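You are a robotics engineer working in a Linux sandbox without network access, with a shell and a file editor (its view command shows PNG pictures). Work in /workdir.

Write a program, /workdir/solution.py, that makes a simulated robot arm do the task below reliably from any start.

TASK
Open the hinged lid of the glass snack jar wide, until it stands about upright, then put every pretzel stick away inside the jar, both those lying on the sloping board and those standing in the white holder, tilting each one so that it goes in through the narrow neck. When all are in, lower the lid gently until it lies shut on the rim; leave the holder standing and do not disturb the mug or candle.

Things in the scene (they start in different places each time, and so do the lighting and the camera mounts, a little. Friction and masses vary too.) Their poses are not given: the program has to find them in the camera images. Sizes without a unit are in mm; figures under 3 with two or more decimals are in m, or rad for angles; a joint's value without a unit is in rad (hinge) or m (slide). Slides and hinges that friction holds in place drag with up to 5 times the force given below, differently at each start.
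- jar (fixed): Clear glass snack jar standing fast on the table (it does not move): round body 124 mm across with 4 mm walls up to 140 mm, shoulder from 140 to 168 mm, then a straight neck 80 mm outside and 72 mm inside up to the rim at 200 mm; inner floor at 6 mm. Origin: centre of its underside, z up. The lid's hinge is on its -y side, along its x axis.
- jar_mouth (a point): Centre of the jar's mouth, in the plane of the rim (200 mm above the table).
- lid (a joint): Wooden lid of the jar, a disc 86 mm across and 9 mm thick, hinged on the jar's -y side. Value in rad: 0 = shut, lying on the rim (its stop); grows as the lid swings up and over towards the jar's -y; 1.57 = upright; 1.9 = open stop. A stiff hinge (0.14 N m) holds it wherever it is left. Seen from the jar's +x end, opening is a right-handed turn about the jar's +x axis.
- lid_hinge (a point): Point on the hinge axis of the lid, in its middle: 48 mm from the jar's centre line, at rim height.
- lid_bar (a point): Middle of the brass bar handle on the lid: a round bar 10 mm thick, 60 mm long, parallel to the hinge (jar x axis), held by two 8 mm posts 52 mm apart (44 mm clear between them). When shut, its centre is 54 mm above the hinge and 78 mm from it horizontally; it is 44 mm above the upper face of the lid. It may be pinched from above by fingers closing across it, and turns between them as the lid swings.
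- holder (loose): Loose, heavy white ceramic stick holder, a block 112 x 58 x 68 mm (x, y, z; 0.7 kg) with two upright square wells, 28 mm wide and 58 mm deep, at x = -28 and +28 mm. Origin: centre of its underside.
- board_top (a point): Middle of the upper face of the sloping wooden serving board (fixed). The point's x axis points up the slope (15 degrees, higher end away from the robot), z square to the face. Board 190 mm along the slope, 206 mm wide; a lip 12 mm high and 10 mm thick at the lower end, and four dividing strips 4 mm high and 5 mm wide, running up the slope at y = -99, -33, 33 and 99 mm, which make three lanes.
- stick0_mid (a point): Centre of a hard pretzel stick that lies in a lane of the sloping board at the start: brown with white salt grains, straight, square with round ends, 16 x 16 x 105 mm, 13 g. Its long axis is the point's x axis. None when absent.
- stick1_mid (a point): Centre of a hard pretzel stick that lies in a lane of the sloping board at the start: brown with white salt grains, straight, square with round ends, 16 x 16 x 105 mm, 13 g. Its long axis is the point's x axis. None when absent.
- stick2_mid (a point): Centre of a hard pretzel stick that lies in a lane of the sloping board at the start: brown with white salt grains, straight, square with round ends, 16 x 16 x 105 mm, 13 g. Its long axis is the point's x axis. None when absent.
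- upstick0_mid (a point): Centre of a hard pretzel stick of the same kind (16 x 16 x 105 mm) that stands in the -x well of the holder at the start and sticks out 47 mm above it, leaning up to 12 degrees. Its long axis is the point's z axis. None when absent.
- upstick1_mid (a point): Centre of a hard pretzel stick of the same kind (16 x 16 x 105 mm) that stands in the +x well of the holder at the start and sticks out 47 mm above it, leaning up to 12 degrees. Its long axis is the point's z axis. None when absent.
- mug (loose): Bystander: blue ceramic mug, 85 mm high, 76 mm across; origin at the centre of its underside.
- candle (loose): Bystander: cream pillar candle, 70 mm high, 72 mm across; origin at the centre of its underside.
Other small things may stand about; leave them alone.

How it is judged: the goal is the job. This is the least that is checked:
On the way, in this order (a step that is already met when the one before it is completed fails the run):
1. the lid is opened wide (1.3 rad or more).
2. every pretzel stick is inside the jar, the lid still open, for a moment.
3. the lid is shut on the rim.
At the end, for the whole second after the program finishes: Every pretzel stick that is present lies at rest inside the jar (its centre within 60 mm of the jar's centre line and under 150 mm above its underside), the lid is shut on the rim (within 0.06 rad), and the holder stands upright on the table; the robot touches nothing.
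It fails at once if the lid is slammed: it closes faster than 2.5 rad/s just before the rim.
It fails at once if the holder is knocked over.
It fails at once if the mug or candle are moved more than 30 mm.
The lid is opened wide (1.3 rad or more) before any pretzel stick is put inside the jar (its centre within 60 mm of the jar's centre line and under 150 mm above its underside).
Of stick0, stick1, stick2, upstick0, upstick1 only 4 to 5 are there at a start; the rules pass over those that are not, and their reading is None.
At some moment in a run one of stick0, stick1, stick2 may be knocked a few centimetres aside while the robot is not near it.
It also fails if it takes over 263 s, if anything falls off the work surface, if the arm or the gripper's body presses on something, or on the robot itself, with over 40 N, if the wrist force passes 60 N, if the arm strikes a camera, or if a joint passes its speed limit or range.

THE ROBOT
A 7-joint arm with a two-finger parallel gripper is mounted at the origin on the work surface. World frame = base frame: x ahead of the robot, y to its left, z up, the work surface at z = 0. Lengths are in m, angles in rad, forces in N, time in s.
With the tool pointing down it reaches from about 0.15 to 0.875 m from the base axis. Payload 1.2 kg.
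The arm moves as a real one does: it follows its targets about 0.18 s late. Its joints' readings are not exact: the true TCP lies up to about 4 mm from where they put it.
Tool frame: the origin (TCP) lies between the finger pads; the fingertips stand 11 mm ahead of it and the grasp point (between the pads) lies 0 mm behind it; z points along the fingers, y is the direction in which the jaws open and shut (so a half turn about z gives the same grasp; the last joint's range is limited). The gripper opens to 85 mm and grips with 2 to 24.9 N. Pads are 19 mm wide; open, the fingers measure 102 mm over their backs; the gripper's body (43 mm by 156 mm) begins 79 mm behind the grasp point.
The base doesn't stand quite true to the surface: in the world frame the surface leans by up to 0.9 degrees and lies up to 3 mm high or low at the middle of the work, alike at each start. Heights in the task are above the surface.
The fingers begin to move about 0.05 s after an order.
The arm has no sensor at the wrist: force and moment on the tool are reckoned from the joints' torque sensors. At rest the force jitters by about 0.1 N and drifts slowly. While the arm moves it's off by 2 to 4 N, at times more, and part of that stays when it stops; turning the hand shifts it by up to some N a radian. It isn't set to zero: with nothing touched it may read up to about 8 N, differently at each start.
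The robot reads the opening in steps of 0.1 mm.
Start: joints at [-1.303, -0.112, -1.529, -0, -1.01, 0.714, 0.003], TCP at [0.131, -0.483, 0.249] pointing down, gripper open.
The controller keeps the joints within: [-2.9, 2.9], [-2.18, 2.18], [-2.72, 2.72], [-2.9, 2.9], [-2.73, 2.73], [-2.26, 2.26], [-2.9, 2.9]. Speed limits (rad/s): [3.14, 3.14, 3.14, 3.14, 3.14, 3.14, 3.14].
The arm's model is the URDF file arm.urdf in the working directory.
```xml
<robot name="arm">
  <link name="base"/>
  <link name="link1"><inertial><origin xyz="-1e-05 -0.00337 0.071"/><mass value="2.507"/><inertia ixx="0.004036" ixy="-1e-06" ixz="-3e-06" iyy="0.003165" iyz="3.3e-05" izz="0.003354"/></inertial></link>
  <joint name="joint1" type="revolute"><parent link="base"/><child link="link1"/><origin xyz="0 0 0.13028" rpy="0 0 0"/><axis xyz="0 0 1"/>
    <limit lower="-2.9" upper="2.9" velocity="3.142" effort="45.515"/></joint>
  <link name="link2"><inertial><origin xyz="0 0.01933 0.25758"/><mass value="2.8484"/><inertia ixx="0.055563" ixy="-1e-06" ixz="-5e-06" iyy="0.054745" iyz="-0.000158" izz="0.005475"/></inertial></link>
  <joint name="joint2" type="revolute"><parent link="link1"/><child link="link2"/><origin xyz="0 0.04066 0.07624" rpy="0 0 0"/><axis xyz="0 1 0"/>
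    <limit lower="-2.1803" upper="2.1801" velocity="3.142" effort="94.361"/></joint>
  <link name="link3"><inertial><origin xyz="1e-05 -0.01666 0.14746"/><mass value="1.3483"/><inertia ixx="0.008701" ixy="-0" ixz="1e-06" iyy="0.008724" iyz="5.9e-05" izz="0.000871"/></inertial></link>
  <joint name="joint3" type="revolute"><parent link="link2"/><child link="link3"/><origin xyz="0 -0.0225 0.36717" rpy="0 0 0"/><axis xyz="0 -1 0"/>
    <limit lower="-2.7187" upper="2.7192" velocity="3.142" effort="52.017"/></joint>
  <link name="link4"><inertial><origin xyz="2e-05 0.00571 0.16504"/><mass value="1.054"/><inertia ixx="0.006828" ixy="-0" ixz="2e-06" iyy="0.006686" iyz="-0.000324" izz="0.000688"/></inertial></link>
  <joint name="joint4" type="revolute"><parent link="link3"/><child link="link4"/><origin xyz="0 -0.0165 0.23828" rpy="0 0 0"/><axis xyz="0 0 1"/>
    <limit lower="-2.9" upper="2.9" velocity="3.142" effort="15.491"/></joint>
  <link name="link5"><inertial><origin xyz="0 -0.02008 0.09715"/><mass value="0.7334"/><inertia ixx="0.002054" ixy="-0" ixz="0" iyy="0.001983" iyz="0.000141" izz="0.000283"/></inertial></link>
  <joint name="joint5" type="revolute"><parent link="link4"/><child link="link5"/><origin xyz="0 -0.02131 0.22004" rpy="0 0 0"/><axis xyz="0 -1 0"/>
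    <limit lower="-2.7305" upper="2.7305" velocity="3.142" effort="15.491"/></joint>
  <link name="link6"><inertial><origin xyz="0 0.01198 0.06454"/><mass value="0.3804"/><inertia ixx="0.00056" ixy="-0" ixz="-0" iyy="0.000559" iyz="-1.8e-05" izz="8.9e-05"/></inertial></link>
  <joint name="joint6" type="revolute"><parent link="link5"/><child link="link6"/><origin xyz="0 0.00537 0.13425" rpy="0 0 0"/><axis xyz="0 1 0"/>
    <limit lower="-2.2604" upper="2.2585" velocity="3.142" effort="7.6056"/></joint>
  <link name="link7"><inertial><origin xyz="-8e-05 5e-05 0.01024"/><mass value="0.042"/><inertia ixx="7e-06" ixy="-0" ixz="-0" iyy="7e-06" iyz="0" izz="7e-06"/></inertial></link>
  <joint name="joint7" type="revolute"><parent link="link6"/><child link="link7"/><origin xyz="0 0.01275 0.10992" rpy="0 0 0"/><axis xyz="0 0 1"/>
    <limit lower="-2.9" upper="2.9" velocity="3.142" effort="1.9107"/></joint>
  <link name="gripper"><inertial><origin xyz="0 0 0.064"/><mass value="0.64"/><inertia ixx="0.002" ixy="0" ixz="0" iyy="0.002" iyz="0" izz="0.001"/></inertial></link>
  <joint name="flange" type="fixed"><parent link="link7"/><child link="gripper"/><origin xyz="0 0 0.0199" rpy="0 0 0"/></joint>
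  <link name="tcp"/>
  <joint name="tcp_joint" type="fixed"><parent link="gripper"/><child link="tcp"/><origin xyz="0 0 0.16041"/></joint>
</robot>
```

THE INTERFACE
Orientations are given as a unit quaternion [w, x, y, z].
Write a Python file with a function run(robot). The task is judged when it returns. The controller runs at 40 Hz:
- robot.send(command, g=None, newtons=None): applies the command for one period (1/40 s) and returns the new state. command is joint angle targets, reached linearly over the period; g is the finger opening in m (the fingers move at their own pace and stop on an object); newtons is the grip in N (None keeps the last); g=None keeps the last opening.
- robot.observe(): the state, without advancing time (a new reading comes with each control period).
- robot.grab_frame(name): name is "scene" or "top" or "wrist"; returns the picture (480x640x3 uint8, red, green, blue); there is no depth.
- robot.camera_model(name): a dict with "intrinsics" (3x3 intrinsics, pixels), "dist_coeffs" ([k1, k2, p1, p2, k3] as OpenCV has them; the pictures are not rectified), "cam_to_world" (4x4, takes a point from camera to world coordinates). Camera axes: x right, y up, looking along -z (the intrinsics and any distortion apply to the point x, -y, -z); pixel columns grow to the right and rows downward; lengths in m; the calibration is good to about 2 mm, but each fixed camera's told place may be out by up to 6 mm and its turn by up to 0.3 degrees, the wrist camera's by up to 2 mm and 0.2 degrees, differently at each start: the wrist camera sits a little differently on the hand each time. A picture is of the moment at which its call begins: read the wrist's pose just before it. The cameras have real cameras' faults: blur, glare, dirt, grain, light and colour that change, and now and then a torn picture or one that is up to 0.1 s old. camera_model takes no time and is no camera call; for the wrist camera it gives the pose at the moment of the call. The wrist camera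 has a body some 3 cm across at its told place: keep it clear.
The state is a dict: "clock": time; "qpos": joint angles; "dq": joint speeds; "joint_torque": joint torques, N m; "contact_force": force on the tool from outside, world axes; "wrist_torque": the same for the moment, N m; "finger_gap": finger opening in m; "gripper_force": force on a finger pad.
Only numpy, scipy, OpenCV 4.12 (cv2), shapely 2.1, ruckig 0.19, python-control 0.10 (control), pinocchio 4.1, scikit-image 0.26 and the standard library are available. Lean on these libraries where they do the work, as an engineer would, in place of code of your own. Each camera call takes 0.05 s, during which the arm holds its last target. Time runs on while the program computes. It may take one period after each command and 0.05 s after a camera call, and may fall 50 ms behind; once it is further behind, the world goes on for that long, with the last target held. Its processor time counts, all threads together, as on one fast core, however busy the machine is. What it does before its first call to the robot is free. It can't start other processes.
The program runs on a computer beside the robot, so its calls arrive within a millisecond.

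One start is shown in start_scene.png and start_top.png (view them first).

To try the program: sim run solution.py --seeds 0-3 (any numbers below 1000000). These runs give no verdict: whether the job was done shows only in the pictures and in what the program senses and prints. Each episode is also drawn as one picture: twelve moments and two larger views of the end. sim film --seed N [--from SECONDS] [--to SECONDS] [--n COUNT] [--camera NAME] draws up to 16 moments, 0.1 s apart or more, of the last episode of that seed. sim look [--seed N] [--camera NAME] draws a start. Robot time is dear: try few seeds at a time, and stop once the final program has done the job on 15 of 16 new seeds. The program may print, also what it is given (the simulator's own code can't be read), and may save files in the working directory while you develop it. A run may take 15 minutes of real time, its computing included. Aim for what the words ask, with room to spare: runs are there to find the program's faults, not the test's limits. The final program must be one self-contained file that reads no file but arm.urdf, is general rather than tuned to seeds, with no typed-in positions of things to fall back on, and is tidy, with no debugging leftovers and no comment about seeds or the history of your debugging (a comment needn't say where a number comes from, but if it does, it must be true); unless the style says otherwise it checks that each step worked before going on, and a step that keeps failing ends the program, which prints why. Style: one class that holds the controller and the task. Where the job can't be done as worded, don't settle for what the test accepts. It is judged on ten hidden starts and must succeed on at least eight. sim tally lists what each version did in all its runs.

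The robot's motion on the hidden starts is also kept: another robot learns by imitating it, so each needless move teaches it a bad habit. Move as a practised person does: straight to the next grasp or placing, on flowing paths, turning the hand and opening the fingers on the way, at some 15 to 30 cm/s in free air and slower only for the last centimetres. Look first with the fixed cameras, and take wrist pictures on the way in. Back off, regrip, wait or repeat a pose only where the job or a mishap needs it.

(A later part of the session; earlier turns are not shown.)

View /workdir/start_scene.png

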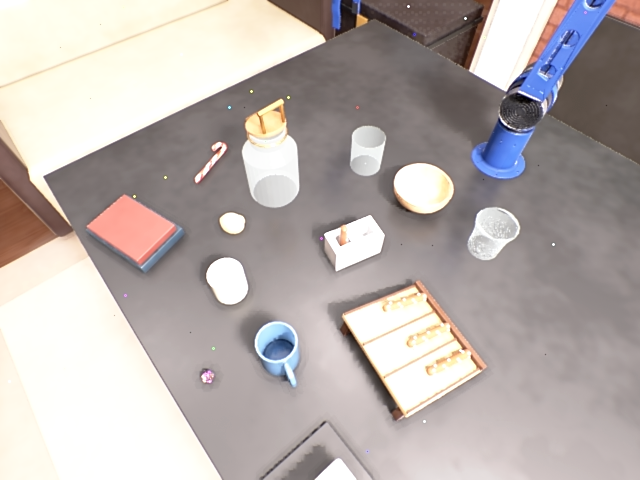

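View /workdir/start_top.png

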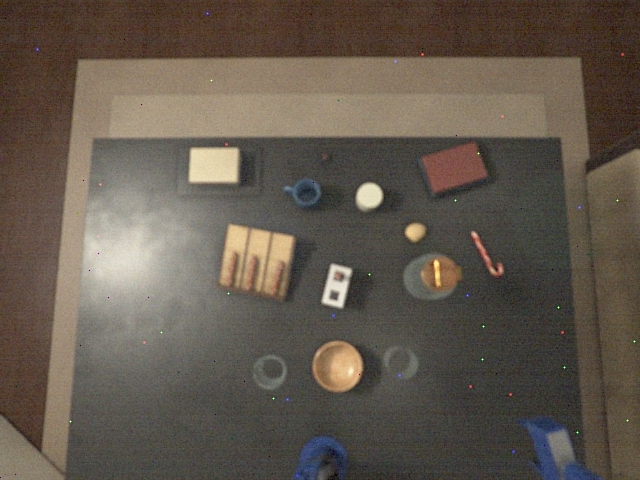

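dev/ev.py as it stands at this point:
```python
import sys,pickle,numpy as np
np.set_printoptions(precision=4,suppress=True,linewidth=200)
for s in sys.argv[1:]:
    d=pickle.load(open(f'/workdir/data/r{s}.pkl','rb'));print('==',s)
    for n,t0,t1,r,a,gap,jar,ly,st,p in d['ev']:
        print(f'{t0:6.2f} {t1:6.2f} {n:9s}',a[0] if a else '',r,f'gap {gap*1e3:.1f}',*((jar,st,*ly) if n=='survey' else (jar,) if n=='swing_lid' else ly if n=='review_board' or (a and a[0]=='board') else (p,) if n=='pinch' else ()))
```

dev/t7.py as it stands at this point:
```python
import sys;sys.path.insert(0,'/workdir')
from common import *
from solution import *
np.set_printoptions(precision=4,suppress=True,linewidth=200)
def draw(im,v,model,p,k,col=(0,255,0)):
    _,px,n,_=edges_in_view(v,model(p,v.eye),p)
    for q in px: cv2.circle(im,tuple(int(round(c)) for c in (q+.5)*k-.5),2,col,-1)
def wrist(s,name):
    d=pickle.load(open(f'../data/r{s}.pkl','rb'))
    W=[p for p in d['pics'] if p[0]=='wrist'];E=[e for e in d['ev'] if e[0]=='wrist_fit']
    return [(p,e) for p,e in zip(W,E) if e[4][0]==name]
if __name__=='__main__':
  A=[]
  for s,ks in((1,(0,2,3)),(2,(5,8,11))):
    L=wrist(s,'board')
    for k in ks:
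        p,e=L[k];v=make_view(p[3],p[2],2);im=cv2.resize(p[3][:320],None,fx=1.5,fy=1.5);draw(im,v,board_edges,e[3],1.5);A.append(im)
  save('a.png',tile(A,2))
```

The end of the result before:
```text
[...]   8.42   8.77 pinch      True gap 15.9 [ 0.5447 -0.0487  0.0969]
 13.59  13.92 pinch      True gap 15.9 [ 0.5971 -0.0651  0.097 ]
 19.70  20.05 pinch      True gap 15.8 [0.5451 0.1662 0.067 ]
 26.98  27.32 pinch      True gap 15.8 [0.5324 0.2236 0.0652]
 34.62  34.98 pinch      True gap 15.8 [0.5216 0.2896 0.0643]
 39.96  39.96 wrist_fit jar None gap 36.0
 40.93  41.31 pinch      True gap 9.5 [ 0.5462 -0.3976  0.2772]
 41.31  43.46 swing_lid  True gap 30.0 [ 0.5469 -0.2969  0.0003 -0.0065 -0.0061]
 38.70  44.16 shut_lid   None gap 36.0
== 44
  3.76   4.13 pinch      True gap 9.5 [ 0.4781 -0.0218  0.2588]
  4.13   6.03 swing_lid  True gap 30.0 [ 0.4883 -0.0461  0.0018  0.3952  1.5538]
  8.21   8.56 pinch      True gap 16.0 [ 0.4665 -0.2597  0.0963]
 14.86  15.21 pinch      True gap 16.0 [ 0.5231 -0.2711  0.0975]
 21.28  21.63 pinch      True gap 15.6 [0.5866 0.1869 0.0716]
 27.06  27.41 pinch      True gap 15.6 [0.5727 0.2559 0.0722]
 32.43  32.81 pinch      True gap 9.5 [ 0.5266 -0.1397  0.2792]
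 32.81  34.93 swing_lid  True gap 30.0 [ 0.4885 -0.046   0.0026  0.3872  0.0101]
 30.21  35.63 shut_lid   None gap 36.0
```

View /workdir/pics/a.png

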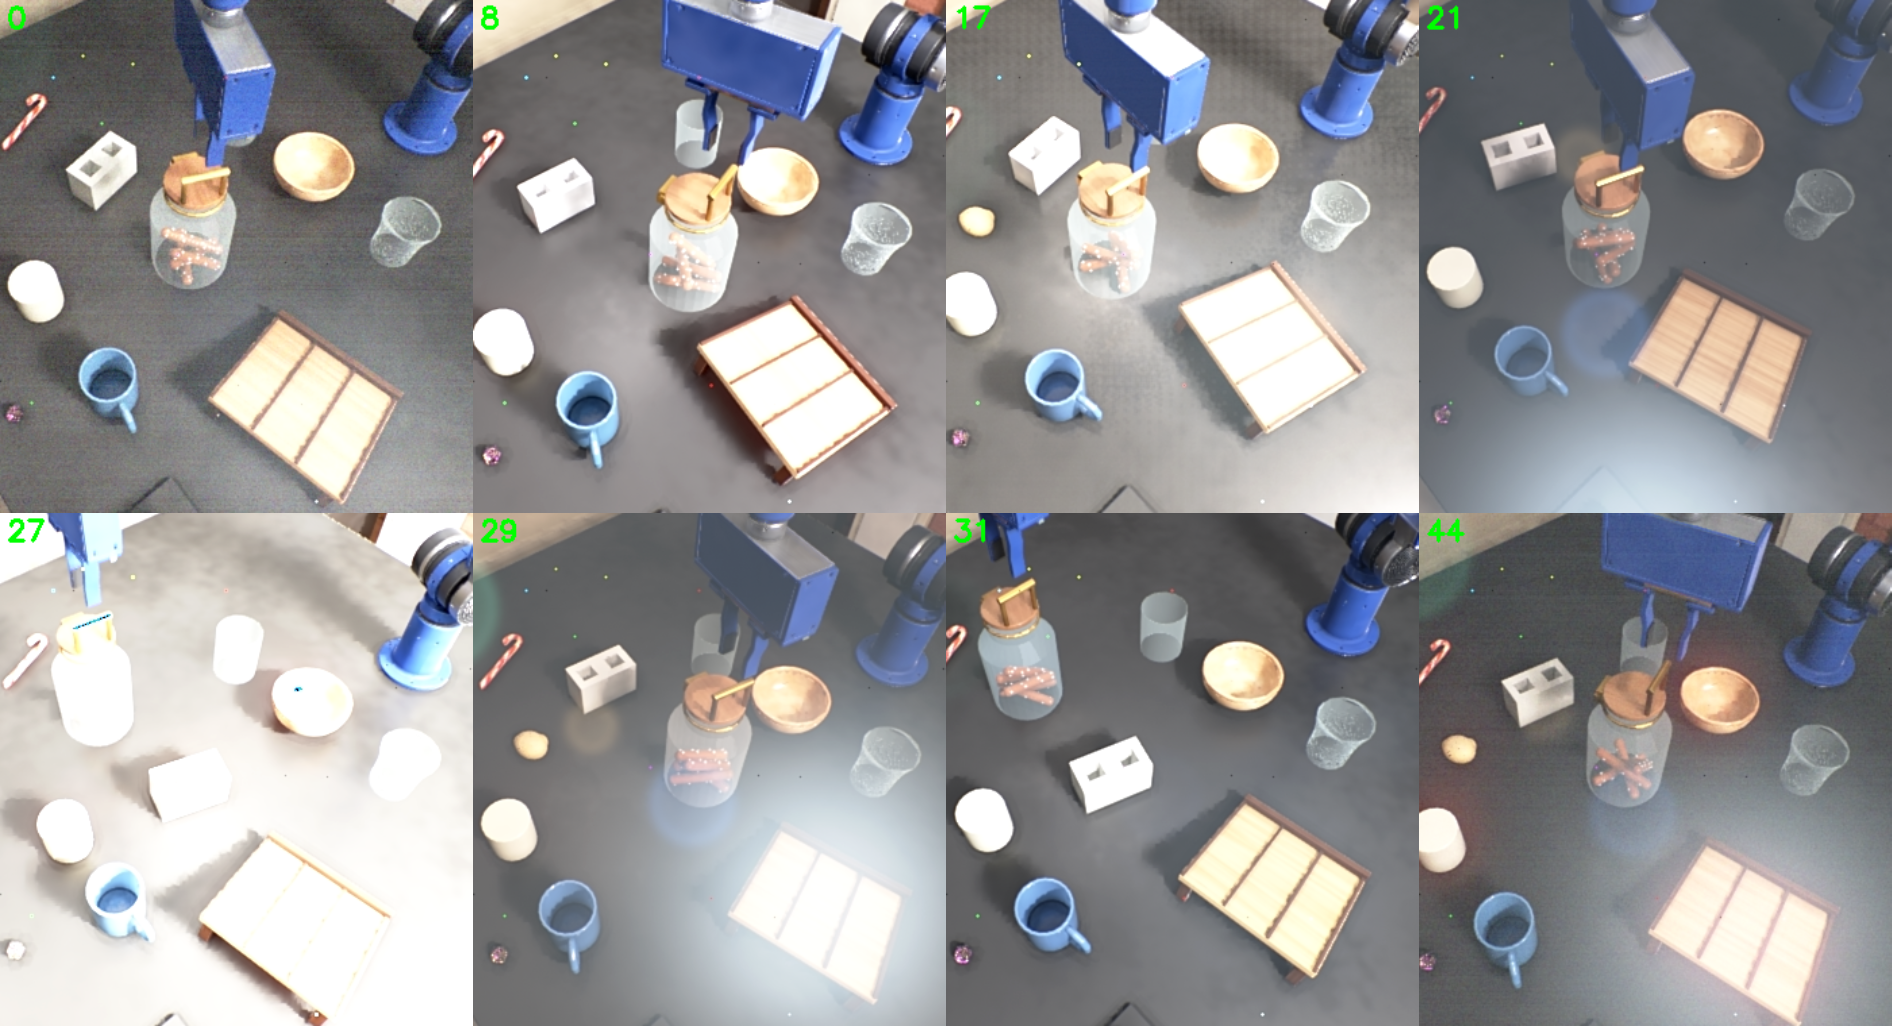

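```bash
cd /workdir/dev; python ev.py 0 8 17 21 27 29 31 44 | grep -E "==|survey|review" | sed 's/None gap//' | cut -c1-170; python - <<'E'
from t7 import *
save('b.png',tile([p[3] for p,e in wrist(8,'board')[:3]]+[p[3] for p,e in wrist(27,'board')[2::3]],3))
E
cat ../solution.py | sed -n '1,60p;255,900p'
```

View /workdir/pics/b.png

```text
== 0
  0.00   0.00 survey      84.6 [ 0.5347 -0.0532 -0.0003 -0.4095  0.1508] [0, 1] [-0.03    0.0725  0.052 ] [-0.03   -0.0625  0.    ]
 18.62  18.62 review_board   33.0 [-0.0275 -0.0625  0.    ] [-0.03    0.0725  0.052 ]
 24.22  24.22 review_board   32.9 [-0.025  0.075  0.052]
 30.63  30.63 review_board   33.0
== 8
  0.00   0.00 survey      84.6 [ 0.5129 -0.0243 -0.0013  0.2277  0.0968] [0, 1] [-0.02    0.0675 -0.052 ] [-0.02  -0.07  -0.104]
 19.89  19.89 review_board   33.0 [-0.0125 -0.05    0.052 ] [-0.015  0.065 -0.052]
 25.24  25.24 review_board   32.9 [-0.0175  0.065   0.    ]
 31.18  31.18 review_board   33.0
== 17
  0.00   0.00 survey      84.6 [ 0.5661 -0.0534  0.0005 -0.0962  0.1021] [0, 1] [-0.0225  0.07    0.    ] [-0.025 -0.065  0.104]
 19.33  19.33 review_board   33.1 [ 0.05 -0.06  0.  ] [0.0275 0.0725 0.156 ]
 24.98  24.98 review_board   32.9 [-0.02    0.0675  0.104 ]
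 31.13  31.13 review_board   32.9
== 21
  0.00   0.00 survey      84.6 [ 0.552  -0.0395 -0.0002 -0.3256  0.2849] [0, 1] [-0.035   0.0725 -0.052 ] [-0.035  0.01   0.   ] [-0.035 -0.065 -0.052]
 18.54  18.54 review_board   33.0 [-0.0325 -0.0675 -0.052 ] [-0.0325  0.01    0.    ] [-0.0325  0.0725 -0.052 ]
 23.99  23.99 review_board   33.0 [-0.0325  0.01    0.    ] [-0.03    0.0725 -0.052 ]
 29.89  29.89 review_board   32.9 [-0.03    0.0725 -0.052 ]
 35.84  35.84 review_board   32.9
== 27
  0.00   0.00 survey      84.6 [ 0.5733 -0.2731  0.0004 -0.1523  0.0896] [0, 1] [0.0175 0.0625 0.052 ] [0.005 0.005 0.052] [ 0.0125 -0.065  -0.052 ]
 16.81  16.81 review_board   33.0 [ 0.02   -0.0775  0.156 ] [0.005 0.    0.052] [0.02  0.06  0.104]
 23.51  23.51 review_board   33.0 [ 0.0025 -0.0025  0.052 ] [0.0175 0.0575 0.104 ]
 30.74  30.74 review_board   32.9 [0.0225 0.06   0.104 ]
 38.37  38.37 review_board   32.9
== 29
  0.00   0.00 survey      84.6 [ 0.4846 -0.0459 -0.0004 -0.2308  0.3001] [0, 1] [-0.035   0.0725  0.052 ] [-0.035  -0.0625  0.052 ] [-0.0325  0.      0.052 ]
 18.68  18.68 review_board   33.1 [-0.0325 -0.0625  0.052 ] [ 0.0525  0.015  -0.052 ] [-0.03    0.0725  0.052 ]
 24.30  24.30 review_board   32.9 [-0.0325 -0.0175 -0.104 ] [-0.03    0.0725  0.052 ]
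 30.15  30.15 review_board   32.9 [-0.0275  0.075   0.052 ]
 36.38  36.38 review_board   32.8
== 31
  0.00   0.00 survey      84.6 [ 0.5407 -0.3095 -0.0004 -0.0167  0.3612] [0, 1] [-0.0075  0.0675 -0.052 ] [-0.005 -0.005  0.104] [ 0.     -0.0625  0.052 ]
 16.34  16.34 review_board   33.0 [ 0.     -0.0625  0.052 ] [-0.005 -0.005  0.104] [-0.0075  0.0675 -0.052 ]
 23.35  23.35 review_board   32.9 [-0.0025 -0.005   0.052 ] [-0.0075  0.0675 -0.052 ]
 30.82  30.82 review_board   33.0 [-0.0075  0.0675 -0.052 ]
 38.70  38.70 review_board   32.9
== 44
  0.00   0.00 survey      84.6 [ 0.4924 -0.0538 -0.0009  0.3739  0.0406] [0, 1] [ 0.01  -0.07  -0.052] [ 0.0125  0.     -0.104 ]
 18.68  18.68 review_board   30.1 [ 0.0125 -0.07   -0.052 ] [ 0.015 -0.005 -0.104]
 24.26  24.26 review_board   32.8 [ 0.0125 -0.005  -0.104 ]
 30.21  30.21 review_board   32.9
"""Opens the snack jar, puts the pretzel sticks from the holder and the board into it, and shuts it.

The fixed cameras find the jar, the holder and the board by fitting the edges of their known shapes.
Wrist pictures taken on the way in correct each grasp while the arm keeps moving.
"""
from types import SimpleNamespace

import cv2
import numpy as np
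import pinocchio as pin
from scipy.spatial.transform import Rotation

cv2.setNumThreads(1)

EX, EY, EZ = np.eye(3)

# Shapes of the things, in m and rad.
JAR_R, JAR_SHOULDER, JAR_RIM = 0.062, 0.140, 0.200
HINGE = np.array([0.0, -0.048, JAR_RIM])        # in the jar's frame
BAR = np.array([0.0, 0.078, 0.054])             # in the lid's frame, origin on the hinge
LID_R, LID_FACE = 0.043, 0.010
HOLDER = np.array([0.112, 0.058, 0.068])
WELLS_X, WELL_HALF, WELL_FLOOR = (-0.028, 0.028), 0.014, 0.010
SLOPE = np.radians(15)
LIP_X, BOARD_END = -0.087, 0.095                # along the board, from its middle
STRIPS_Y = (-0.099, -0.033, 0.033, 0.099)
STICK_LEN, STICK_R = 0.105, 0.008

# What an edge looks like from its inside: weights on red, green and blue. ANY takes either sign.
BRIGHT, WARM, ANY = np.full(3, 0.58), np.array([1.0, -0.3, -0.7]), np.zeros(3)
BRASS, CRUST = np.array([-0.8, 1.8, -1.0]), np.array([1.0, -0.5, -0.5])

# Search grids.
CELL, FINE_CELL = 0.005, 0.0025
SEARCH_X, SEARCH_Y = np.arange(0.15, 0.90, CELL), np.arange(-0.60, 0.60, CELL)
STICK_YAWS = np.r_[np.arange(-12, -2) * 0.13, np.arange(-5, 6) * 0.052, np.arange(3, 13) * 0.13]

# Motion.
DT = 1 / 40
FREE_SPEED, NEAR_SPEED, LAST_SPEED = 0.28, 0.16, 0.08       # m/s
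TURN_SPEED, JOINT_SPEED = 1.2, 2.2                          # rad/s
SMOOTHING = 11                                              # control periods
DOWN = np.diag([-1.0, 1.0, -1.0])                           # fingers down, wrist camera towards +x
LID_OPEN = 1.58
BAR_DEPTH = 0.002                                           # of the bar behind the tool's centre point
BAR_OPENING, STICK_OPENING = 0.036, 0.038
BAR_GRIP, STICK_GRIP = 20.0, 14.0                           # N
FINGERTIP, FINGER, PAD = 0.011, 0.008, 0.019                # reach beyond the centre point, thickness, width
LYING_GRASPS = ((0.70, 0), (0.70, 0.2), (0.70, -0.2), (0.85, 0), (0.40, 0.3), (0.40, -0.3))     # slant and roll
TRIES = 3


# ---------------------------------------------------------------- geometry

def unit(v):
    return v / (np.linalg.norm(v, axis=-1, keepdims=True) + 1e-12)


def rot_x(a):
    c, s = np.cos(a), np.sin(a)
    return points, pixels, normal, np.concatenate([rows[:, 3] for _, rows in parts])


def edge_strength(step, look):
    """Strength of the colour steps (inside less outside), shaped (point, trial, colour)."""
    signed = np.maximum(np.einsum("ijk,ik->ij", step, look), 0)
    return np.where(look.any(1)[:, None], signed, 0.7 * np.sqrt(np.einsum("ijk,ijk->ij", step, step)))


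def edge_support(view, model, pose, shifts=np.zeros((1, 3)), reach=1.5):
    """How well (0 to 1) the picture bears out the model's edges, for each shift of the model."""
    points, _, normal, look = edges_in_view(view, model(pose, view.eye), pose)
    pixels = project(view, points[:, None] + shifts)
    step = sample(view, pixels - reach * normal[:, None]) - sample(view, pixels + reach * normal[:, None])
    strength = edge_strength(step, look)
    return np.mean(strength / (strength + 20), 0)


def fit_edges(view, model, prior, sigma, windows, start=None):
    """Moves a model onto the picture's edges. Returns its pose and the share of edge points that agree."""
    pose = np.array(prior if start is None else start, float)
    agree = 0.0
    for window in windows:
        parts = model(pose, view.eye)
        _, pixels, normal, look = edges_in_view(view, parts, pose)
        seen = in_picture(view, pixels)
        if seen.sum() < 10:
            return pose, 0.0
        reach = view.reach
        offsets = np.arange(-window - 1 - reach, window + 2.0 + reach)
        profile = sample(view, pixels[:, None] + offsets[:, None] * normal[:, None])
        strength = edge_strength(profile[:, :-2 * reach] - profile[:, 2 * reach:], look)
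        offsets = offsets[reach + 1:-reach - 1]
        best = np.argmax(strength[:, 1:-1] * np.exp(-0.5 * (offsets / window) ** 2), 1)
        before, peak, after = (strength[np.arange(len(best)), best + k] for k in range(3))
        found = offsets[best] + np.clip(0.5 * (after - before) / np.maximum(2 * peak - before - after, 1e-3), -1, 1)
        weight = seen * peak ** 2 / (peak ** 2 + 12.0 ** 2)
        nudged = [np.concatenate([place(frame(pose + d), rows[:, 0]) for frame, rows in parts])
                  for d in 1e-4 * np.eye(len(pose))]
        J = np.einsum("kij,ij->ik", project(view, np.array(nudged)) - pixels, normal) / 1e-4
        stiffness = np.diag(1 / np.square(sigma))
        move = np.zeros(len(pose))
        for scale in (0.6 * window, 0.4 * window, 0.25 * window, 0.25 * window):
            w = weight / (1 + ((found - J @ move) / max(scale, 0.8 * reach)) ** 2) ** 2
            move = np.linalg.solve((J.T * w) @ J + stiffness, (J.T * w) @ found + stiffness @ (prior - pose))
        pose += move
        agree = np.sum(weight * (np.abs(found - J @ move) < 1.0 + 0.5 * reach)) / seen.sum()
    return pose, agree


# ---------------------------------------------------------------- first look

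def template_peaks(view, z, look, shape, size, yaws, count):
    """Best places (x, y, z, yaw) for a flat pattern shape(x, y) at the height z."""
    plan = sample(view, project(view, plane_grid(SEARCH_X, SEARCH_Y, z))) @ look.astype(np.float32)
    n = int(size / CELL)
    patch = plane_grid(*[np.arange(-n, n + 1) * CELL] * 2, 0.0)
    scores = []
    for yaw in yaws:
        turned = patch @ rot_z(yaw)
        pattern = cv2.GaussianBlur(shape(turned[..., 0], turned[..., 1]).astype(np.float32), (0, 0), 1)
        scores.append(cv2.matchTemplate(plan, pattern, cv2.TM_CCOEFF_NORMED)
                      * np.sqrt(np.abs(cv2.matchTemplate(plan, pattern - pattern.mean(), cv2.TM_CCORR))))
    score, turn = np.max(scores, 0), np.argmax(scores, 0)
    peaks = []
    for _ in range(count):
        i, j = np.unravel_index(np.argmax(score), score.shape)
        peaks.append(np.array([SEARCH_X[i + n], SEARCH_Y[j + n], z, yaws[turn[i, j]]]))
        score[max(i - 12, 0):i + 13, max(j - 12, 0):j + 13] = -np.inf
    return peaks


def best_shift(view, model, pose, span, step, reach=1.5):
    """The pose, shifted in x and y by up to span, that the picture supports best, and that support."""
    shifts = plane_grid(*[np.arange(-span, span + step / 2, step)] * 2, 0.0).reshape(-1, 3)
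    support = edge_support(view, model, pose, shifts, reach)
    pose = pose.copy()
    pose[:3] += shifts[np.argmax(support)]
    return pose, support.max()


def settle_candidates(views, model, candidates, sigma, span):
    """Fits each candidate in each view. Returns the per-view poses and support of the best one."""
    results = []
    for candidate in candidates:
        poses = [best_shift(v, model, candidate, span, 0.004)[0] for v in views]
        poses = [fit_edges(v, model, p, sigma, (4, 3, 2))[0] for v, p in zip(views, poses)]
        results.append((poses, np.mean([edge_support(v, model, p)[0] for v, p in zip(views, poses)])))
    return max(results, key=lambda r: r[1])


def find_holder(scene, top):
    def shape(x, y):
        wells = (np.abs(np.abs(x) - WELLS_X[1]) < WELL_HALF) & (np.abs(y) < WELL_HALF)
        return (np.abs(x) < HOLDER[0] / 2) * (np.abs(y) < HOLDER[1] / 2) * (1 - 0.6 * wells)
    peaks = template_peaks(top, HOLDER[2], BRIGHT, shape, 0.075, np.arange(-8, 8) * np.pi / 16, 4)
    poses, support = settle_candidates((scene, top), holder_edges, [p - [0, 0, HOLDER[2], 0] for p in peaks],
                                       [0.02, 0.02, 1e-4, 0.2], 0.020)
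    return poses, support


def find_board(scene, top):
    def shape(x, y):
        strips = np.abs(np.abs(y) - STRIPS_Y[2]) < 0.004
        return (np.abs(x - 0.005) < 0.088) * (np.abs(y) < 0.098) * (1 - 0.5 * strips)
    peaks = template_peaks(top, 0.05, BRIGHT, shape, 0.135, np.arange(-8, 9) * 0.09, 2)
    poses, support = settle_candidates((scene, top), board_edges, [np.r_[p, 0] for p in peaks],
                                       [0.02, 0.02, 0.01, 0.2, 1e-4], 0.024)
    return poses, support


def find_jar(scene, top):
    peaks = template_peaks(top, JAR_RIM + 0.02, WARM, lambda x, y: np.hypot(x, y) < LID_R, 0.06, [0.0], 6)
    poses, support = settle_candidates((scene, top), body_edges, [np.array([p[0], p[1], 0, 0, 0.2]) for p in peaks],
                                       [0.02, 0.02, 1e-4, 1e-3, 1e-3], 0.028)
    trials = [(yaw, angle) for yaw in np.arange(-0.9, 0.91, 0.12) for angle in np.arange(0, 0.95, 0.1)]
    score = [sum(edge_support(v, lid_edges, np.r_[p[:3], t], reach=2.0)[0] for v, p in zip((scene, top), poses)) for t in trials]
    fits = []
    for k in np.argsort(score)[-4:]:
        pose = fit_edges(scene, jar_edges, np.r_[poses[0][:3], trials[k]], [0.01, 0.01, 0.003, 0.2, 0.2], (3, 3, 2, 2))[0]
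        fits.append((edge_support(scene, lid_edges, pose)[0], pose))
    pose = max(fits, key=lambda f: f[0])[1]
    return [pose, np.r_[poses[1][:3], pose[3:]]], support


# ---------------------------------------------------------------- sticks

def stick_edges(a, b, eye, both_ends):
    """Outline of a stick between the centres a and b of its round ends."""
    rows = [rod(a, b, STICK_R, eye, CRUST, 14 if both_ends else 5)]
    for end, other in ((b, a), (a, b))[:1 + both_ends]:
        ray = unit(end - eye)
        side = unit(np.cross(ray, end - other))
        ahead = np.cross(side, ray)
        angle = np.linspace(-1.4, 1.4, 9)[:, None]
        out = np.cos(angle) * ahead + np.sin(angle) * side
        rows.append(edge_rows(end + STICK_R * out, np.cross(ray, out), out, CRUST))
    return np.concatenate(rows)


def lying_frame(board, stick):
    """Frame of the stick that lies at (x, y, yaw) on the board."""
    frame = board_frame(board)
    return frame[0] @ rot_z(stick[2]), place(frame, [stick[0], stick[1], STICK_R])


def crust_map(view, board, grid):
    """How much each point of a grid over the board looks like a stick: redder than wood, or speckled with salt."""
    pixels = project(view, place(board_frame(board), grid))
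    seen, colour = in_picture(view, pixels), sample(view, pixels)
    across = seen & (np.abs(grid[..., 1]) < 0.093)
    along = seen & (grid[..., 0] > LIP_X + 0.005) & (grid[..., 0] < 0.088)
    light = np.log(-np.log(1 - (colour + 3) / 260))      # spreads out the crowded highlights
    red = cv2.morphologyEx(light @ np.float32([100, -190, 90]), cv2.MORPH_CLOSE, np.ones((5, 1)))
    # Overexposed wood has no true colour, so the dark strips set the lowest value that counts.
    strips = red[:, np.abs(np.abs(grid[0, :, 1]) - STRIPS_Y[2]) < 0.004].max(1)
    red = np.maximum(red, np.median(strips[np.abs(grid[:, 0, 0]) < 0.08]) - 18)
    blue = np.ascontiguousarray(colour[..., 2])
    salt = cv2.blur(np.minimum(np.abs(blue - cv2.blur(blue, (1, 7))), 20), (1, 3))
    clear_of_strips = np.abs(grid[..., 1, None] - STRIPS_Y).min(-1) > 0.008
    crust = red + 1.5 * salt * clear_of_strips
    # The lip looks the same all the way across and the strips all the way up, so rows and columns give the bare look.
    for axis, valid, share in ((1, across, 0.3), (0, along, 0.2)):
        rank = (valid.sum(axis, keepdims=True) * share).astype(int)
        crust = crust - np.take_along_axis(np.sort(np.where(valid, crust, 1e3), axis), rank, axis)
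    return np.clip(crust, 0, 60) * seen * (np.abs(grid[..., 0]) < 0.098) * (np.abs(grid[..., 1]) < 0.108)

def stick_patterns():
    n = int(0.065 / FINE_CELL)
    patch = plane_grid(*[np.arange(-n, n + 1) * FINE_CELL] * 2, 0.0)
    patterns = []
    for yaw in STICK_YAWS:
        turned = patch @ rot_z(yaw)
        distance = np.hypot(np.maximum(np.abs(turned[..., 0]) - (STICK_LEN / 2 - STICK_R), 0), turned[..., 1])
< truncated lines 279-445 >
...forward(self, q):
        pin.framesForwardKinematics(self.model, self.data, q)
        pose = self.data.oMf[self.tcp]
        return pose.translation.copy(), pose.rotation.copy()

    def inverse(self, point, R):
        """Joint angles near the last command. The spare freedom shares the wrist's bend between two joints."""
        q = self.q.copy()
        q[4:6] -= 0.02 * (q[4] + q[5])
        for _ in range(3):
            at, turn = self.forward(q)
            J = pin.computeFrameJacobian(self.model, self.data, q, self.tcp, pin.LOCAL_WORLD_ALIGNED)
            q += J.T @ np.linalg.solve(J @ J.T + 1e-4 * np.eye(6), np.r_[point - at, pin.log3(R @ turn.T)])
        return np.clip(q, self.model.lowerPositionLimit + 0.05, self.model.upperPositionLimit - 0.05)

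    def tick(self):
        self.state = self.robot.send(self.q, self.opening, self.grip)

    def command(self, point, R):
        q = self.inverse(point, R)
        steps = int(np.abs(q - self.q).max() / (JOINT_SPEED * DT)) + 1
        for self.q in np.linspace(self.q, q, steps + 1)[1:]:
            self.tick()
        self.point, self.R = point, R

    def actual_point(self):
        return self.forward(np.array(self.state["qpos"]))[0]

    def force(self):
        return np.array(self.state["contact_force"])

    def move(self, waypoints, look=None, look_at=(), blocked=None):
        """Follows a flowing path. Returns False if blocked() stopped it.

        At each distance look_at from the end, look() may return a better last waypoint,
        towards which the rest of the path then bends.
        """
        points, turns = plan_path(self.point, self.R, waypoints)
        left = np.r_[np.cumsum(np.linalg.norm(np.diff(points, axis=0), axis=1)[::-1])[::-1], 0]
        look_at = list(look_at)
        wanted, eased, bend = np.zeros((3, 6))
        i = 0
        while i < len(points):
            if look_at and left[i] < look_at[0]:
                look_at.pop(0)
                goal = look()
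                if goal is not None:
                    wanted = np.r_[goal.point - points[-1], pin.log3(goal.R @ turns[-1].T)]
            eased += np.clip(0.3 * (wanted - eased), *np.outer([-1, 1], [0.004] * 3 + [0.03] * 3))
            bend += 0.35 * (eased - bend)
            self.command(points[i] + bend[:3], pin.exp3(bend[3:]) @ turns[i])
            if blocked is not None and blocked():
                self.command(self.actual_point(), self.R)
                return False
            if np.linalg.norm((wanted - bend) * ([1] * 3 + [0.05] * 3)) < 0.0005 + 0.3 * left[i]:
                i += 1
        return True

    def settle(self, tolerance):
        for _ in range(16):
            if np.linalg.norm(self.actual_point() - self.point) < tolerance:
                return
            self.tick()

    def bump_guard(self, limit=12.0):
        """A test for a sudden push on the tool."""
        forces = []

        def bumped():
            forces.append(self.force())
            return np.linalg.norm(forces[-1] - np.median(forces[-24:], axis=0)) > limit
        return bumped

    def route(self, goal, way_in, straight, stick=None):
        """Waypoints of the lowest arc that clears the jar, ending with a straight run along -way_in."""
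        spheres = hand_spheres(self.opening, stick)

        def arc(height):
            out = self.point + self.way_out * max(1.0, (height - self.point[2]) / self.way_out[2])
            entry = goal.point + way_in * max(straight, (height - goal.point[2]) / way_in[2])
            out_blend = min(np.linalg.norm(out - self.point) - 0.45 * np.linalg.norm(self.way_out), 0.11)
            return [waypoint(self.point + 0.3 * self.way_out, self.R, NEAR_SPEED),
                    waypoint(out, self.R, FREE_SPEED, out_blend),
                    waypoint(entry, goal.R, FREE_SPEED, min(np.linalg.norm(entry - goal.point) - 0.55 * straight, 0.11)),
                    waypoint(goal.point + 0.5 * straight * way_in, goal.R, 0.2),
                    waypoint(goal.point + 0.02 * way_in, goal.R, NEAR_SPEED),
                    waypoint(goal.point, goal.R, goal.speed)]

        def margin(waypoints):
            points, turns = (a[::2] for a in plan_path(self.point, self.R, waypoints))
            from_ends = np.minimum(np.linalg.norm(points - points[0], axis=1), np.linalg.norm(points - points[-1], axis=1))
            return np.min(jar_clearance(self.jar, points, turns, spheres) - np.minimum(0.3 * from_ends, 0.022))
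        return first_clear((arc(h) for h in np.arange(0.2, 0.5, 0.025)), margin, 0.0)

    # ------------------------------------------------------------ gripper

    def pinch(self, newtons, narrowest, widest):
        """Closes the fingers. Returns whether they stopped on something of the expected width."""
        self.settle(0.004)
        self.opening, self.grip = 0.0, newtons
        gaps = []
        for _ in range(40):
            self.tick()
            gaps.append(self.state["finger_gap"])
            if len(gaps) > 5 and gaps[-3] - gaps[-1] < 0.0004 and (self.state["gripper_force"] > 0.5 * newtons or gaps[-1] < 0.002):
                break
        return narrowest < gaps[-1] < widest

    def release(self, opening):
        self.opening = opening
        for _ in range(20):
            self.tick()
            if self.state["finger_gap"] > opening - 0.008:
                break

    # ------------------------------------------------------------ cameras

    def fixed_view(self, name):
        pictures = np.sort([self.robot.grab_frame(name) for _ in range(3)], axis=0)
        return make_view(pictures[1], self.robot.camera_model(name))

    def wrist_fit(self, name, model, sigma):
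        """Takes a wrist picture and updates the named thing's pose. Returns the view and the pose that fits it.

        The kept pose is a median, because a picture can be late and so belong to an earlier place of the hand.
        """
        camera = self.robot.camera_model("wrist")
        view = make_view(self.robot.grab_frame("wrist"), camera, reach=2)
        prior = getattr(self, name).copy()
        start = best_shift(view, model, prior, 0.015, 0.003, reach=3.0)[0]
        pose, agree = fit_edges(view, model, prior, sigma, (12, 8, 5, 4), start)
        if agree < 0.3:
            return view, None
        self.fits[name].append(pose)
        setattr(self, name, np.median(self.fits[name], axis=0))
        return view, pose

    def survey(self):
        """Finds the jar, the holder, the board and the sticks with the fixed cameras."""
        for _ in range(TRIES):
            views = self.fixed_view("scene"), self.fixed_view("top")
            (jars, jar_support), (holders, holder_support), (boards, board_support) = (
                find(*views) for find in (find_jar, find_holder, find_board))
            if min(jar_support + 0.15, holder_support, board_support) < 0.55:
                continue
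            self.jar, self.holder, self.board = jars[0], holders[0], boards[0]
            self.board_in_scene = boards[0]
            self.standing = [well for well in (0, 1)
                             if np.mean([find_standing(v, h, well)[1] for v, h in zip(views, holders)]) > 28]
            self.lying = find_lying(views, boards)[0]
            if len(self.standing) + len(self.lying) >= 4:
                return
        if self.jar is None:
            raise RuntimeError("the jar, the holder and the board were not all found")
        print("Fewer than four sticks were seen; going on with those.")

    # ------------------------------------------------------------ lid

    def bar_waypoint(self, angle):
        bar = place(lid_frame(np.r_[self.jar[:4], angle]), BAR)
        return waypoint(bar - BAR_DEPTH * EZ, hand(self.jar[3]), LAST_SPEED)

    def grasp_bar(self):
        def look():
            self.wrist_fit("jar", jar_edges, [0.01, 0.01, 0.002, 0.05, 0.05])
            return self.bar_waypoint(self.jar[4])

        for _ in range(TRIES):
            self.opening = BAR_OPENING
            path = self.route(self.bar_waypoint(self.jar[4]), EZ, 0.09)
            arrived = self.move(path, look, (0.09, 0.06, 0.035), self.bump_guard())
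            self.way_out = 0.05 * EZ
            if arrived and self.pinch(BAR_GRIP, 0.007, 0.014):
                return
            self.release(BAR_OPENING)
        raise RuntimeError("the lid's bar could not be grasped")

    def lid_angle(self):
        """The lid's angle, from where the hand that holds its bar really is."""
        bar = local(upright_frame(self.jar), self.actual_point() + BAR_DEPTH * EZ) - HINGE
        return np.arctan2(bar[2], bar[1]) - np.arctan2(BAR[2], BAR[1])

    def swing_lid(self, sense, rate_for, done):
        """Leads the held bar round the hinge until done(), then lets go. Returns whether done() was met.

        The arm gives under the hinge's drag, so the command runs ahead of the lid as far as it has to.
        """
        lead, rate, finished = self.jar[4], 0.0, False
        while not finished and abs(lead - self.lid_angle()) < 0.55 and self.state["finger_gap"] > 0.007:
            rate += np.clip(rate_for(self.lid_angle()) - rate, -5 * DT, 5 * DT)
            lead += sense * rate * DT
            goal = self.bar_waypoint(lead)
            self.command(goal.point, goal.R)
            finished = done()
        self.jar[4] = self.lid_angle()
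        for pose in self.fits["jar"]:
            pose[4] = self.jar[4]
        for point in np.linspace(self.point, self.actual_point(), 4)[1:]:
            self.command(point, self.R)
        self.release(BAR_OPENING)
        return finished

    def open_lid(self):
        for _ in range(TRIES):
            self.grasp_bar()
            if self.swing_lid(1, lambda angle: np.clip(3.0 * (LID_OPEN - angle), 0.35, 1.3),
                              lambda: self.lid_angle() > LID_OPEN - 0.03):
                return
        raise RuntimeError("the lid could not be opened")

    def shut_lid(self):
        history = []

        def on_rim():
            """The lid has stopped near the rim, and resists more than its hinge did on the way."""
            angle = self.lid_angle()
            arm = self.actual_point() - lid_frame(self.jar)[1]
            history.append((angle, self.force() @ unit(np.cross(rot_z(self.jar[3])[:, 0], arm))))
            drag = [push for a, push in history if 0.12 < a < 0.6] or [history[0][1]]
            stalled = len(history) > 5 and history[-5][0] - angle < 0.006
            return angle < 0.11 and stalled and history[-1][1] > np.median(drag) + 4.0

        for _ in range(TRIES):
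            self.grasp_bar()
            history.clear()
            if self.swing_lid(-1, lambda angle: np.clip(2.6 * (angle - 0.03), 0.3, 1.3), on_rim):
                self.move([waypoint(self.point + 0.06 * EZ, self.R, NEAR_SPEED)])
                self.settle(0.004)
                return
        raise RuntimeError("the lid would not come down on the rim")

    # ------------------------------------------------------------ sticks

    def descent_clearance(self, grasp):
        """Room between the hand and the jar while the hand comes straight down to a grasp."""
        points = grasp.point + np.arange(0, 0.16, 0.015)[:, None] * EZ
        return jar_clearance(self.jar, points, np.array([grasp.R] * len(points)), hand_spheres(grasp.opening)).min()

    @staticmethod
    def stick_grasp(point, R, opening, tip, axis):
        """A waypoint that also holds the finger opening, and the stick's leading tip and axis in the tool frame."""
        grasp = waypoint(point, R, LAST_SPEED)
        grasp.opening, grasp.tip, grasp.axis = opening, local((R, point), tip), axis @ R
        return grasp

    def standing_grasp(self, well, offset, turn):
        R, end = standing_frame(self.holder, well, offset)
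        return self.stick_grasp(end - 0.012 * R[:, 2], hand(self.holder[3] + turn), STICK_OPENING,
                                end - (STICK_LEN - STICK_R) * R[:, 2], -R[:, 2])

    def lying_grasp(self, slant, roll, lift):
        """Grasp near the upper end of the first lying stick, the fingers slanting towards its lower end."""
        frame = lying_frame(self.board, self.lying[0])
        R = frame[0] @ rot_x(roll) @ rot_y(slant) @ DOWN
        point = place(frame, 0.020 * EX)
        room = [np.linalg.norm(local(lying_frame(self.board, other), point)[1:]) for other in self.lying[1:]]
        opening = np.clip(2 * (min(room, default=1.0) - STICK_R - FINGER - 0.003), 0.027, STICK_OPENING)
        corners = [(x, side * (opening / 2 + FINGER), FINGERTIP) for x in (-PAD / 2, PAD / 2) for side in (-1, 1)]
        tips = local(board_frame(self.board), place((R, point), corners))
        over_strip = any(tips[:, 1].min() - 0.005 < y < tips[:, 1].max() + 0.005 for y in STRIPS_Y)
        point = point + frame[0][:, 2] * ((0.005 if over_strip else 0.0025) + lift - tips[:, 2].min())
        return self.stick_grasp(point, R, opening, place(frame, -STICK_LEN / 2 * EX), -frame[0][:, 0])

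    def take(self, grasp, look, widest, gone):
        """Goes for a stick, unless it turns out to be gone(). Returns whether the fingers hold it."""
        self.opening = grasp.opening
        bumped = self.bump_guard()
        self.move(self.route(grasp, EZ, 0.16), look, (0.10, 0.07, 0.045), lambda: gone() or bumped())
        if gone() or self.point[2] > grasp.point[2] + 0.03:
            self.way_out = 0.04 * EZ
            return False
        self.way_out = 0.13 * EZ
        if self.pinch(STICK_GRIP, 0.012, widest):
            return True
        self.release(STICK_OPENING)
        return False

    def take_standing(self):
        """Goes for the first standing stick, correcting the list by what the wrist sees. Returns the grasp if it holds."""
        well = self.standing[0]
        turn = first_clear((0, -np.pi / 2, np.pi / 2),
                           lambda t: self.descent_clearance(self.standing_grasp(well, np.zeros(2), t)), 0.014)
        grasp = self.standing_grasp(well, np.zeros(2), turn)
        offsets, crust, other_crust = [], [], []

        def look():
            nonlocal grasp
            view, holder = self.wrist_fit("holder", holder_edges, [0.01, 0.01, 0.001, 0.1])
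            if holder is None:
                return None
            offset, clear = find_standing(view, holder, well)
            offsets.append(offset)
            crust.append(clear)
            other_crust.append(find_standing(view, holder, 1 - well)[1])
            grasp = self.standing_grasp(well, np.median(offsets, axis=0), turn)
            return grasp

        def gone():
            return len(crust) > 1 and max(crust) < 10
        held = self.take(grasp, look, 0.025, gone)
        if gone():
            self.standing.remove(well)
        if len(other_crust) > 1 and min(other_crust) > 30 and 1 - well not in self.standing:
            self.standing.append(1 - well)
        return grasp if held else None
```

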